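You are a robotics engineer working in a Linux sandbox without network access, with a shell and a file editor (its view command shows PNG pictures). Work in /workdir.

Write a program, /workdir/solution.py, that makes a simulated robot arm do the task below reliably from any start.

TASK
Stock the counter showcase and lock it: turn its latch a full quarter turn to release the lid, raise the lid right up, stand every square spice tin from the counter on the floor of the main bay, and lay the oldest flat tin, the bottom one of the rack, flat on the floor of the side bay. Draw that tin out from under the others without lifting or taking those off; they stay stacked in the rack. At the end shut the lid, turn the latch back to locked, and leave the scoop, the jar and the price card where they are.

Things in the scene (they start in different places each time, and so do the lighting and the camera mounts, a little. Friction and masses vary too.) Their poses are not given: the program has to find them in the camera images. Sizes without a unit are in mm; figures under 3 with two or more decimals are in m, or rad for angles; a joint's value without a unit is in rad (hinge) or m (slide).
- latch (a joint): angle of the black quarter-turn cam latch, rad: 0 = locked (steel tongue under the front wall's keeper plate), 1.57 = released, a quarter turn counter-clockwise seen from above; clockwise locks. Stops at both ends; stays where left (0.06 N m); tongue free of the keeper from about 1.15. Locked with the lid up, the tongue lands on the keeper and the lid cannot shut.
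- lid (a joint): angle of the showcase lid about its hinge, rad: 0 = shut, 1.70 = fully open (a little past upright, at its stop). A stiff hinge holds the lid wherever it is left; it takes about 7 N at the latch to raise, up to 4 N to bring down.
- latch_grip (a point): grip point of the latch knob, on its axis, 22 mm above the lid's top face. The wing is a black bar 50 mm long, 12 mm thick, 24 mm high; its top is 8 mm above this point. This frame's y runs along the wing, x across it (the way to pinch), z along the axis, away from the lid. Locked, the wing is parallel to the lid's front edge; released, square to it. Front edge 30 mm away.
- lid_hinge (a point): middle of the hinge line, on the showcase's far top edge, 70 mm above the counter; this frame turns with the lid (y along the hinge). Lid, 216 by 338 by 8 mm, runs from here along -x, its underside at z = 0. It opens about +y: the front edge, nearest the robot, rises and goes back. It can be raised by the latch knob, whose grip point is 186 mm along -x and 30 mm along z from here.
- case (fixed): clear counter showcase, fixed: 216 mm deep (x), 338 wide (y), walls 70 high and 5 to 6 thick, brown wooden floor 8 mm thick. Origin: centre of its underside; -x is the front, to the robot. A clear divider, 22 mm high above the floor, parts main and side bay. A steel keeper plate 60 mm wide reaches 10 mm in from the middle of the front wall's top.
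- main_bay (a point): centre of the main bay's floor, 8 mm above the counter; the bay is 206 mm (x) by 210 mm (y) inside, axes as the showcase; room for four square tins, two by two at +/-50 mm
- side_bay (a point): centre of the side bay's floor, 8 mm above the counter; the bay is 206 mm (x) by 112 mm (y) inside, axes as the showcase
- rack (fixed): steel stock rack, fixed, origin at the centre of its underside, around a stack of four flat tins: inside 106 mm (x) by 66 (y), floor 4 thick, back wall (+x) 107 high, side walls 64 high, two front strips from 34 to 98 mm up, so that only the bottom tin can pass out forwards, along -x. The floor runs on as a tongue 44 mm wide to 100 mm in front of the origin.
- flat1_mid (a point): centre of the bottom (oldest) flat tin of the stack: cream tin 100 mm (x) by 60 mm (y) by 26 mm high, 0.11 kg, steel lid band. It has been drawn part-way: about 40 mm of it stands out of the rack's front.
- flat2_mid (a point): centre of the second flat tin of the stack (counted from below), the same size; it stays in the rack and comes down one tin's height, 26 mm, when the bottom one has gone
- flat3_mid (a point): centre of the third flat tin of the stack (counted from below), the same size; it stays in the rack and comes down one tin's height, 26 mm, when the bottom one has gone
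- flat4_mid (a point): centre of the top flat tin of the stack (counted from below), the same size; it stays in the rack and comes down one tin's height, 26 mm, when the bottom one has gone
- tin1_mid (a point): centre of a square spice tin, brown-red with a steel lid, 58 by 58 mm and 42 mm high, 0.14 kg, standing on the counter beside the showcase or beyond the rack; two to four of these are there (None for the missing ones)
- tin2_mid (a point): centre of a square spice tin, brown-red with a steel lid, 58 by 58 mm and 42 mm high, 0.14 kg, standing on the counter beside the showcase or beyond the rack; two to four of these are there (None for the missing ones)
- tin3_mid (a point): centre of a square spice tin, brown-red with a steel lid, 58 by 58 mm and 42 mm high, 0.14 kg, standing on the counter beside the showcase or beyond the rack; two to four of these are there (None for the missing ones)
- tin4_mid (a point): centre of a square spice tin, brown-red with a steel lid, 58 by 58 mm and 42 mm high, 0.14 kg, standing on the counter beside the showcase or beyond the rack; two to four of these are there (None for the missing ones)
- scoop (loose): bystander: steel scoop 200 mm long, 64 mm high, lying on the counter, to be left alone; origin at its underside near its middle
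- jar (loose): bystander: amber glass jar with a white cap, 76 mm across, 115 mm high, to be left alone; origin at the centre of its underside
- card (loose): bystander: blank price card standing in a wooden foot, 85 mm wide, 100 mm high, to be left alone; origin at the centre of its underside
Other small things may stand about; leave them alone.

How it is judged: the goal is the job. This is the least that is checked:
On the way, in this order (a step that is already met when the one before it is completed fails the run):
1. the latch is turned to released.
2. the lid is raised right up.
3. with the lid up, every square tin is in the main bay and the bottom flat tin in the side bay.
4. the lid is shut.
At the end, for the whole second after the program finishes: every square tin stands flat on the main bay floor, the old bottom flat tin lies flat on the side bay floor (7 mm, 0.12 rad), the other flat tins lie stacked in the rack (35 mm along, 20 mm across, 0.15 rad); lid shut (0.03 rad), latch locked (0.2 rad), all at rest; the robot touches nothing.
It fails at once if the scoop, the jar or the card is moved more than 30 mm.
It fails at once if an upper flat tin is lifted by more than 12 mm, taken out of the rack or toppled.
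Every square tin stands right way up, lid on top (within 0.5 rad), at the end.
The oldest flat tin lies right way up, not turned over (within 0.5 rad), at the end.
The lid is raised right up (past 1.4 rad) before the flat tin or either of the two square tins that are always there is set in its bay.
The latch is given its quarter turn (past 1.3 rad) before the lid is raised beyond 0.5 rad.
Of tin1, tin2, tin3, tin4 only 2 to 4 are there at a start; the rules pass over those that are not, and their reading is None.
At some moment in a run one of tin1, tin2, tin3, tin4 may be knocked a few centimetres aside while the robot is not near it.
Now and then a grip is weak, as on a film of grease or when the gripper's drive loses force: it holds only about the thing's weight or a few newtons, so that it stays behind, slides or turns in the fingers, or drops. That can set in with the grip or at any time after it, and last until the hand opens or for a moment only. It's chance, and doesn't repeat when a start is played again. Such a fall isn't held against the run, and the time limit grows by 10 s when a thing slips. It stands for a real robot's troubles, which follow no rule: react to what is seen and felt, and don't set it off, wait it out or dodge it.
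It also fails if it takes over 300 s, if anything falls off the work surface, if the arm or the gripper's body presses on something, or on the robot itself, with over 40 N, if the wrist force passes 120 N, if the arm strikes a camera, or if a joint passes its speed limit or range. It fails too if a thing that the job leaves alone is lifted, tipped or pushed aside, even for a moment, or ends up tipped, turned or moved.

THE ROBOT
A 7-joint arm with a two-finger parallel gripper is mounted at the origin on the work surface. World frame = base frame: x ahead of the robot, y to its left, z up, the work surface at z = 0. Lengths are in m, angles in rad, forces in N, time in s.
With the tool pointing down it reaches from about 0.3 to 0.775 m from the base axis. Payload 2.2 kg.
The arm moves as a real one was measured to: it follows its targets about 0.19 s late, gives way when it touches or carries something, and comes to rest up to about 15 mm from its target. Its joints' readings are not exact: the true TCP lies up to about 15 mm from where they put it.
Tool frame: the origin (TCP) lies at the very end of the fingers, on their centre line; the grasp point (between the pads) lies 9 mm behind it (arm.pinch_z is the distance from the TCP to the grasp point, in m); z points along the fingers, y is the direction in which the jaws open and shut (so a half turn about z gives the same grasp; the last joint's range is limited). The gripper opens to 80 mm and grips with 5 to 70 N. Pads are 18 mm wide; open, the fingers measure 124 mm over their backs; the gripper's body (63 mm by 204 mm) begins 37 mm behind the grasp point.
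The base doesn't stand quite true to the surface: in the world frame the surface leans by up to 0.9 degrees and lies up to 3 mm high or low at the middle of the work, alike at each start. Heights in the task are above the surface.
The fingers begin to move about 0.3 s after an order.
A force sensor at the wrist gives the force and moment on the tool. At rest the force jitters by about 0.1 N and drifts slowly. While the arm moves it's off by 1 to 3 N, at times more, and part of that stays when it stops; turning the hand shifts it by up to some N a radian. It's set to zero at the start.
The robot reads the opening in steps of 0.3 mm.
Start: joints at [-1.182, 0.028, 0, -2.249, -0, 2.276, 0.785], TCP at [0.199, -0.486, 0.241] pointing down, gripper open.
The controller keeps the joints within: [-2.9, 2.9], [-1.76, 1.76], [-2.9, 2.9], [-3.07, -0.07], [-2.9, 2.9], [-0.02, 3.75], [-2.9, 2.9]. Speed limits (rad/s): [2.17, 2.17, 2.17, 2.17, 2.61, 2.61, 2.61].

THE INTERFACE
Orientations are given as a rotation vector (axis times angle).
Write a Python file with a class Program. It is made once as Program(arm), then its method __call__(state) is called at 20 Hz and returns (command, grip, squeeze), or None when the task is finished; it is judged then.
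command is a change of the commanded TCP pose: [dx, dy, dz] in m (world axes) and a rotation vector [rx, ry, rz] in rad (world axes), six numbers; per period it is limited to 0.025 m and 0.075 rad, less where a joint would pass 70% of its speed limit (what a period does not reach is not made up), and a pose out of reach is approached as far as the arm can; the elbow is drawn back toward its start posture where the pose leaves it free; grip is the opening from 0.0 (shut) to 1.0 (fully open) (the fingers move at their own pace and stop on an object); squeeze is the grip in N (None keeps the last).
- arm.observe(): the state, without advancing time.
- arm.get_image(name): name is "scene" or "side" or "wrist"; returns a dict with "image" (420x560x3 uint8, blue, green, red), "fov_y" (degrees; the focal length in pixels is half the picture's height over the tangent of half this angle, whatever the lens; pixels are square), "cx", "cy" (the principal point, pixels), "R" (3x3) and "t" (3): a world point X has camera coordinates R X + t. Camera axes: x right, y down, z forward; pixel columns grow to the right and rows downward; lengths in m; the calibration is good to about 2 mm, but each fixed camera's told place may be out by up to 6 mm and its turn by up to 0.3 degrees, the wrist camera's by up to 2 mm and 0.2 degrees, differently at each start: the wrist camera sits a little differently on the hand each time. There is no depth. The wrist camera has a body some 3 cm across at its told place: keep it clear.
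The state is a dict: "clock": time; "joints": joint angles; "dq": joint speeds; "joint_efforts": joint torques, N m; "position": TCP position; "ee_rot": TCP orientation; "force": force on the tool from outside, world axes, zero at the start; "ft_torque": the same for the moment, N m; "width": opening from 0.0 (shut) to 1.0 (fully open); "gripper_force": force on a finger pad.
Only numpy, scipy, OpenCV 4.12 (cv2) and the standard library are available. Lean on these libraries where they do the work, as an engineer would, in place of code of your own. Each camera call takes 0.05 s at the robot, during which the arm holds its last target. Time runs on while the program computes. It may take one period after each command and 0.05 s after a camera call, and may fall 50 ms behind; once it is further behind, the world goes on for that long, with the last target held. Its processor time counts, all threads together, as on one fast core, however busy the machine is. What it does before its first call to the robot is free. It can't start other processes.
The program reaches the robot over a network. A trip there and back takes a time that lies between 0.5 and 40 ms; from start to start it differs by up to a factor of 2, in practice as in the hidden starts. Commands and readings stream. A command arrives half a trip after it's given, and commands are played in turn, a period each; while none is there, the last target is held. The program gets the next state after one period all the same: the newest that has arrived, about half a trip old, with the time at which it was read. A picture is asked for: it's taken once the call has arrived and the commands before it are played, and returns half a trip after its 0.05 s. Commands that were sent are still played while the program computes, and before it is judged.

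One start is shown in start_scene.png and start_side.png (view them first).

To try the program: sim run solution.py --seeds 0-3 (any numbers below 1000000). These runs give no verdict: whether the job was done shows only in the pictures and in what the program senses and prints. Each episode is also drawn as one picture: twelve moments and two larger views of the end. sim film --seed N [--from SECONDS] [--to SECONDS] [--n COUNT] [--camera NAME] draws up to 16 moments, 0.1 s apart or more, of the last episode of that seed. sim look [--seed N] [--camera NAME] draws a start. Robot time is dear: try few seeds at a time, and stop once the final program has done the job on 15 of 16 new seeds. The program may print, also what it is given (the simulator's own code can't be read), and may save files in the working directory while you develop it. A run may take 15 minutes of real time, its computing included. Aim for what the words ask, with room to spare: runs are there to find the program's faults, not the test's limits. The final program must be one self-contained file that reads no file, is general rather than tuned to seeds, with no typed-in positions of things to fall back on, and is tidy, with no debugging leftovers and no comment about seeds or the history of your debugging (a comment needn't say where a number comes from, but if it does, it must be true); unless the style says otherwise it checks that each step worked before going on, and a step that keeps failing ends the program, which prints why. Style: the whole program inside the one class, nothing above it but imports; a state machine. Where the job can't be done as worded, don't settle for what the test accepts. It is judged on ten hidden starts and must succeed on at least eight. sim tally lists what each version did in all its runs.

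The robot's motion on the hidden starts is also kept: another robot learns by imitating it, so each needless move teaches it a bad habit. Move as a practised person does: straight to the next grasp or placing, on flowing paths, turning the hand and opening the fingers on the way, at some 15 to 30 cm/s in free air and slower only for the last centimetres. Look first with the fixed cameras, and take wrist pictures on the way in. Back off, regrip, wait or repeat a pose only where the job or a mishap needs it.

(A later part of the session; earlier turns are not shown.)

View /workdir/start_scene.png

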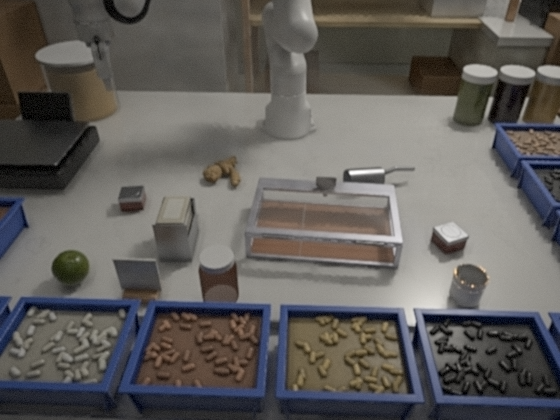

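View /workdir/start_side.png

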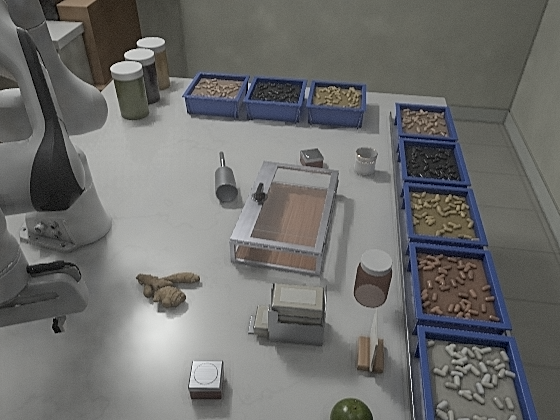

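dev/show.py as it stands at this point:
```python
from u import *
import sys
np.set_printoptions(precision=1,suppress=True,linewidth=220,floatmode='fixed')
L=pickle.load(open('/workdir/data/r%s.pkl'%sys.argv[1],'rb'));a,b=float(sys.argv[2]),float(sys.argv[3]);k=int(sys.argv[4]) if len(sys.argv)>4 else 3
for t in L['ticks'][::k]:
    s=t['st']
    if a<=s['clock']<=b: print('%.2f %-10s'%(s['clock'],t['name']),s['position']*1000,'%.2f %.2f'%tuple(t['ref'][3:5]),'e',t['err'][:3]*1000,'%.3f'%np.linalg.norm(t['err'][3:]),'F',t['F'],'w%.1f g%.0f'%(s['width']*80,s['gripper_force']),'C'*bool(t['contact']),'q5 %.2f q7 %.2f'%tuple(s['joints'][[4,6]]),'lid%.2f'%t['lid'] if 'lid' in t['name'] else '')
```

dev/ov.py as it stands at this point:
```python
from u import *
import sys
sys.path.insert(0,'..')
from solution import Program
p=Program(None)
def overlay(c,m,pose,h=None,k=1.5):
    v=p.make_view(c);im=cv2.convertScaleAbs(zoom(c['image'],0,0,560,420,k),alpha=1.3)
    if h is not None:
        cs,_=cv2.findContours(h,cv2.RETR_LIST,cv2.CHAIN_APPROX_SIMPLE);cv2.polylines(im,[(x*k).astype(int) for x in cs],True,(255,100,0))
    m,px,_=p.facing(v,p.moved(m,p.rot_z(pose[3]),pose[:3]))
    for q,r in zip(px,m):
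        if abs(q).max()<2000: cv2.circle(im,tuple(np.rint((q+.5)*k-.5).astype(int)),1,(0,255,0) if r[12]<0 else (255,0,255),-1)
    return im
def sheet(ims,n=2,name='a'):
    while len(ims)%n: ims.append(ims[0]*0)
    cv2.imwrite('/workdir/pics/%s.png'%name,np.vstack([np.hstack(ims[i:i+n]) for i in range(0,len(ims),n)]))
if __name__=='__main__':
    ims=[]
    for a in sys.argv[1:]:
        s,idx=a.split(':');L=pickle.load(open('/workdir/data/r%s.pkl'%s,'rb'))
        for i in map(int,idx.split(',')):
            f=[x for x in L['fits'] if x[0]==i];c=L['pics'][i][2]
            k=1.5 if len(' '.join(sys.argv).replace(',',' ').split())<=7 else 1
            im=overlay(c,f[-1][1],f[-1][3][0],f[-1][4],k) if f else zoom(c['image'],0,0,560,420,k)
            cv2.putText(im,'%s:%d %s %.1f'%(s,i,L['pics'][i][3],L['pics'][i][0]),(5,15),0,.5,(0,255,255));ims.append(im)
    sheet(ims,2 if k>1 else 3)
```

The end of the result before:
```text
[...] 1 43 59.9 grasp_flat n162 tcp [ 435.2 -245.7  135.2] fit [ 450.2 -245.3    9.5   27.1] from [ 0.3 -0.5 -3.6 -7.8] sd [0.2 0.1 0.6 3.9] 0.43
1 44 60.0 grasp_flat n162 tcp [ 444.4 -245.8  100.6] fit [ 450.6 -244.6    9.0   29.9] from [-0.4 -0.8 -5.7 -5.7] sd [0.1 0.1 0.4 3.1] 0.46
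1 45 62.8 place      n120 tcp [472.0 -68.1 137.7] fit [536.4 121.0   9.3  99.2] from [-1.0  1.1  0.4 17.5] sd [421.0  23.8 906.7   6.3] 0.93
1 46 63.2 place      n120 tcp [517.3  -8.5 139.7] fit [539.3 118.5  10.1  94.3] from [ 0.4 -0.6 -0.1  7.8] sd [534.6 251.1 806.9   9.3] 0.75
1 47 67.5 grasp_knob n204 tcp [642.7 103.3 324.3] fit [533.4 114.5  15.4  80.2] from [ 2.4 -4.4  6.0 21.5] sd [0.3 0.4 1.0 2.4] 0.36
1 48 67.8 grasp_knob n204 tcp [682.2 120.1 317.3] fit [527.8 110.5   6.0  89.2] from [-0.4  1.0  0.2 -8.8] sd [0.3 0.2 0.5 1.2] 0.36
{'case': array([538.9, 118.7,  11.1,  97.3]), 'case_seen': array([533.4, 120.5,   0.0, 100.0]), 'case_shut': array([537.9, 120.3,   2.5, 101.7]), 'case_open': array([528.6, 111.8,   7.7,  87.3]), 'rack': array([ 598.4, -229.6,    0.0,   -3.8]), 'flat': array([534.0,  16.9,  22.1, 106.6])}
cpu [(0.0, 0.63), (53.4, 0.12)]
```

View /workdir/pics/film_21_1.png

```bash
cd /workdir/dev; python3 show.py 1 38 51.6 5 | cut -c1-150; python3 ov.py 1:29,30,31,37,38,27,46,47,48,49,21,4
```

View /workdir/pics/a.png

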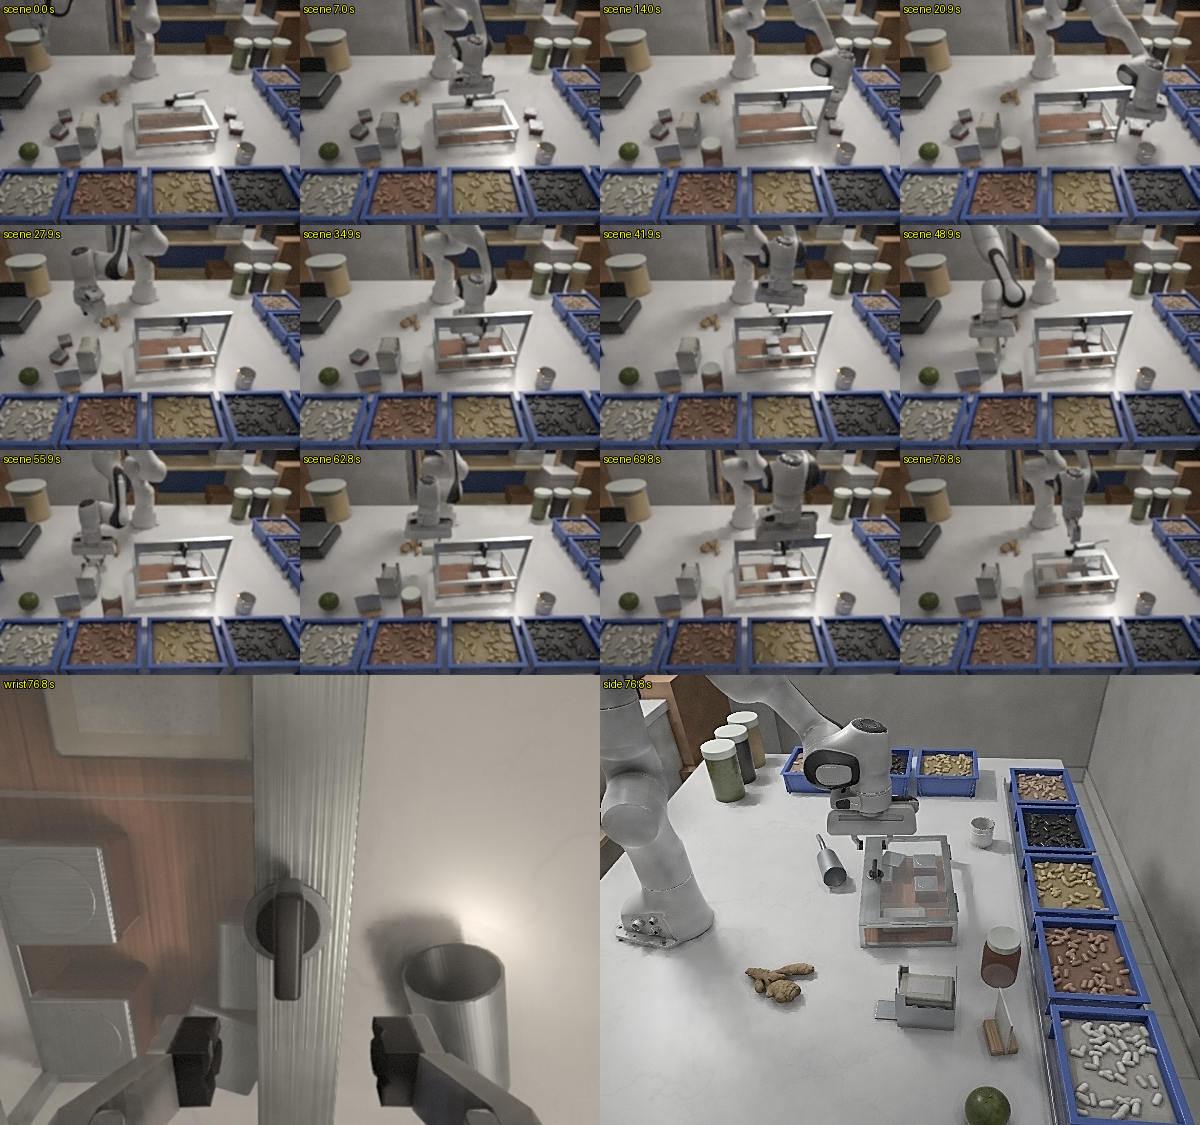

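```text
38.21 grasp_tin  [ 572.1 -374.6   53.5] -2.00 0.00 e [3.7 2.4 7.2] 0.038 F [-0.2 -0.3 -1.5] w80.0 g0  q5 0.24 q7 2.10 
38.46 grasp_tin  [ 575.9 -370.9   38.1] -2.00 0.00 e [-0.6 -2.0  4.6] 0.033 F [-0.6  0.2 -0.8] w80.0 g0  q5 0.24 q7 2.10 
38.71 grasp_tin  [ 576.3 -373.8   37.3] -2.00 0.00 e [-1.1  0.6 -1.5] 0.027 F [-0.8 -0.2 -0.3] w80.0 g0  q5 0.22 q7 2.10 
38.96 grasp_tin  [ 576.7 -374.6   36.7] -2.00 0.00 e [-1.5  1.4 -2.6] 0.012 F [-0.5 -0.2 -0.4] w58.6 g0 C q5 0.19 q7 2.10 
39.21 place      [ 577.2 -374.8   36.6] -2.00 0.00 e [-2.1  1.5 -2.9] 0.009 F [-0.5  0.1  0.9] w57.3 g40  q5 0.18 q7 2.10 
39.46 place      [ 577.9 -375.2   38.0] -2.00 0.00 e [-2.8  1.9  4.0] 0.005 F [-0.2  0.2 -2.3] w57.3 g40  q5 0.16 q7 2.11 
39.71 place      [ 585.8 -379.0   74.7] -1.96 0.00 e [-10.7   5.7   7.3] 0.023 F [-0.2  0.2 -0.7] w57.3 g40  q5 0.14 q7 2.13 
39.96 place      [ 585.6 -373.9  153.7] -1.74 0.00 e [-11.9  10.3 -13.5] 0.030 F [ 0.1 -1.1  0.7] w57.3 g40  q5 0.10 q7 2.14 
40.21 place      [ 570.9 -329.0  191.3] -1.50 0.00 e [ -4.0  10.3 -12.2] 0.053 F [-0.4  0.9 -0.2] w57.3 g40  q5 0.06 q7 2.08 
40.46 place      [ 554.1 -254.8  191.5] -1.26 0.00 e [ 3.4 -1.5  3.0] 0.049 F [ 0.0  0.0 -0.5] w57.3 g40  q5 0.02 q7 1.96 
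40.71 place      [ 543.0 -183.0  189.4] -1.01 0.00 e [ 4.4 -6.2  9.2] 0.039 F [-0.1  0.2 -0.4] w57.3 g40  q5 -0.01 q7 1.84 
40.96 place      [ 532.6 -116.6  192.3] -0.77 0.00 e [ 4.5 -4.3  7.3] 0.030 F [0.3 0.0 0.4] w57.3 g40  q5 -0.02 q7 1.71 
41.21 place      [522.8 -50.1 195.3] -0.52 0.00 e [ 3.9 -2.2  4.6] 0.024 F [ 0.1 -0.9 -0.2] w57.3 g40  q5 -0.03 q7 1.58 
41.46 place      [513.4  17.0 197.1] -0.28 0.00 e [ 3.0 -0.6  2.9] 0.019 F [-0.2 -0.3  1.1] w57.3 g40  q5 -0.03 q7 1.46 
41.71 place      [504.2  84.1 197.7] -0.04 0.00 e [1.8 1.0 0.7] 0.015 F [-0.1  0.9 -0.1] w57.3 g40  q5 -0.03 q7 1.35 
41.96 place      [492.5 149.4 190.9] 0.09 0.00 e [ 3.4  2.7 -5.7] 0.014 F [-0.0  0.3  0.6] w57.3 g40  q5 -0.06 q7 1.26 
42.40 place      [479.6 206.4 121.8] 0.10 0.00 e [ 9.3 -0.0 -0.5] 0.007 F [-0.1 -0.4 -1.6] w57.3 g40  q5 -0.15 q7 1.22 
42.65 place      [484.8 208.4 103.3] 0.11 0.00 e [4.5 1.5 1.4] 0.015 F [ 0.1 -0.2 -1.3] w57.3 g40  q5 -0.17 q7 1.20 
42.90 place      [490.6 210.2  96.3] 0.11 0.00 e [-0.7  0.5 -0.8] 0.014 F [ 0.4 -0.0 -0.7] w57.3 g40  q5 -0.17 q7 1.20 
43.15 place      [490.0 211.4  79.6] 0.11 0.00 e [ 0.1 -0.5 -1.3] 0.012 F [-0.3  0.2 -0.9] w57.3 g40  q5 -0.17 q7 1.20 
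43.40 place      [489.1 209.8  64.5] 0.11 0.00 e [1.1 1.1 2.2] 0.010 F [-0.1 -0.5 -1.3] w57.3 g40  q5 -0.17 q7 1.20 
43.65 place      [491.1 209.9  58.5] 0.11 0.00 e [-0.9  1.0 -1.2] 0.012 F [ 0.6 -0.3 -0.7] w57.3 g40 C q5 -0.17 q7 1.20 
43.90 place      [491.3 209.9  53.3] 0.11 0.00 e [-1.1  1.0 -1.9] 0.016 F [ 0.3 -0.6 -1.0] w57.3 g40 C q5 -0.17 q7 1.20 
44.15 place      [491.5 209.6  49.5] 0.11 0.00 e [-1.3  1.3 -2.6] 0.017 F [ 0.3  0.0 -0.8] w57.3 g40 C q5 -0.17 q7 1.20 
44.40 place      [491.7 210.0  46.3] 0.11 0.00 e [-1.5  0.9 -3.5] 0.016 F [0.2 0.1 0.2] w57.3 g40 C q5 -0.16 q7 1.20 
44.65 place      [492.2 210.2  46.2] 0.11 0.00 e [-0.2 -0.1  0.0] 0.017 F [-1.0 -0.5  4.2] w57.3 g40 C q5 -0.15 q7 1.19 
44.90 place      [494.7 210.1  47.4] 0.11 0.00 e [-2.7  0.0 -1.2] 0.016 F [ 0.4 -0.4 -0.8] w57.6 g19 C q5 -0.14 q7 1.18 
45.15 draw_flat  [496.4 210.2  48.2] 0.11 0.00 e [-4.4 -0.1 -2.0] 0.017 F [ 0.0 -0.1  0.2] w67.9 g0  q5 -0.13 q7 1.17 
45.40 draw_flat  [497.4 211.7  51.0] 0.11 0.00 e [-5.4 -1.6  3.7] 0.015 F [ 0.0 -0.1 -0.3] w68.1 g0  q5 -0.11 q7 1.16 
45.65 draw_flat  [502.0 210.8  85.8] 0.10 0.04 e [-10.1  -1.4   1.6] 0.016 F [0.2 0.2 0.3] w79.7 g0  q5 -0.09 q7 1.14 
45.90 draw_flat  [495.6 196.8 122.6] 0.08 0.14 e [ -8.4 -11.8  -8.5] 0.011 F [-0.2  0.7  0.2] w80.0 g0  q5 -0.07 q7 1.11 
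46.15 draw_flat  [475.4 132.2 123.9] 0.06 0.24 e [ 0.9 -5.7  0.8] 0.008 F [-0.3 -0.2 -0.5] w80.0 g0  q5 -0.05 q7 1.01 
46.40 draw_flat  [460.6  53.8 120.0] 0.05 0.32 e [6.5 2.4 6.3] 0.012 F [-0.6  0.4 -0.5] w80.0 g0  q5 0.02 q7 0.82 
46.65 draw_flat  [459.7 -10.1 123.1] 0.04 0.37 e [6.5 3.7 2.4] 0.011 F [ 1.0 -0.5 -0.6] w80.0 g0  q5 0.30 q7 0.47 
46.90 draw_flat  [463.0 -49.0 129.1] 0.03 0.41 e [ 6.9  1.1 -4.4] 0.005 F [-0.2  0.5 -0.2] w80.0 g0  q5 0.57 q7 0.15 
47.15 draw_flat  [474.1 -79.8 132.3] 0.02 0.46 e [ 2.5 -2.4 -8.4] 0.015 F [ 0.0  0.1 -0.2] w80.0 g0  q5 0.82 q7 -0.13 
47.40 draw_flat  [ 489.1 -114.4  129.1] 0.01 0.52 e [-2.1 -3.4 -6.3] 0.021 F [ 0.6 -0.4  0.2] w80.0 g0  q5 1.03 q7 -0.41 
47.74 draw_flat  [ 506.4 -161.7  120.7] -0.01 0.58 e [-2.0 -4.2  0.8] 0.019 F [-0.1  0.9  0.1] w80.0 g0  q5 1.13 q7 -0.65 
48.08 draw_flat  [ 517.9 -211.3  107.9] -0.01 0.60 e [ 3.8 -0.5  0.8] 0.032 F [ 0.5 -0.5  0.0] w80.0 g0  q5 1.05 q7 -0.71 
48.43 draw_flat  [ 516.6 -236.5   58.8] -0.01 0.60 e [10.6  7.6 10.2] 0.032 F [-1.4 -0.1 -1.6] w80.0 g0  q5 0.81 q7 -0.68 
48.68 draw_flat  [ 525.7 -232.7   42.2] -0.01 0.60 e [1.7 0.7 6.5] 0.014 F [-0.2  0.3 -1.2] w80.0 g0  q5 0.67 q7 -0.61 
48.93 draw_flat  [ 528.5 -234.1   32.1] -0.01 0.60 e [-1.3  1.0 -0.6] 0.019 F [-0.3  0.4 -0.7] w80.0 g0  q5 0.54 q7 -0.52 
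49.18 draw_flat  [ 528.8 -234.8   24.6] -0.01 0.60 e [-1.7  1.4  0.5] 0.013 F [-0.6  0.1 -0.5] w80.0 g0  q5 0.46 q7 -0.44 
49.43 draw_flat  [ 531.1 -232.9   21.1] -0.01 0.60 e [-4.0 -0.6  2.3] 0.012 F [-2.0  0.3  1.5] w59.6 g25 C q5 0.39 q7 -0.36 
49.68 draw_flat  [ 533.1 -233.6   21.3] -0.01 0.53 e [-6.1  0.0  1.7] 0.014 F [-1.6  1.2  0.3] w59.6 g25 C q5 0.32 q7 -0.29 
49.93 draw_flat  [ 529.6 -233.4   21.8] -0.01 0.38 e [-13.2  -0.1   1.0] 0.040 F [1.3 1.4 1.2] w59.6 g25 C q5 0.29 q7 -0.24 
50.18 draw_flat  [ 511.9 -234.4   26.2] -0.01 0.24 e [-20.4   1.0  -4.0] 0.062 F [1.7 1.4 1.6] w59.6 g25 C q5 0.29 q7 -0.16 
50.43 draw_flat  [ 480.6 -235.8   28.2] -0.01 0.09 e [-18.1   2.5  -6.8] 0.057 F [1.1 1.7 3.1] w59.6 g25 C q5 0.30 q7 -0.08 
50.68 draw_flat  [ 448.2 -235.1   28.2] -0.01 0.00 e [-15.6   1.9  -8.9] 0.041 F [0.9 0.8 1.9] w59.6 g25 C q5 0.26 q7 0.02 
50.93 draw_flat  [ 425.2 -236.4   26.7] -0.01 0.00 e [-13.6   3.3  -8.1] 0.035 F [1.0 0.9 3.0] w59.6 g25 C q5 0.18 q7 0.12 
51.18 draw_flat  [ 421.7 -237.9   25.9] -0.01 0.04 e [3.5 1.5 0.8] 0.020 F [-0.4  0.7 -1.7] w59.6 g25 C q5 0.15 q7 0.15 
51.43 draw_flat  [ 428.1 -239.7   29.2] -0.01 0.04 e [-2.9  3.3 -2.5] 0.030 F [ 0.1  0.3 -0.7] w66.4 g0 C q5 0.15 q7 0.16
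```

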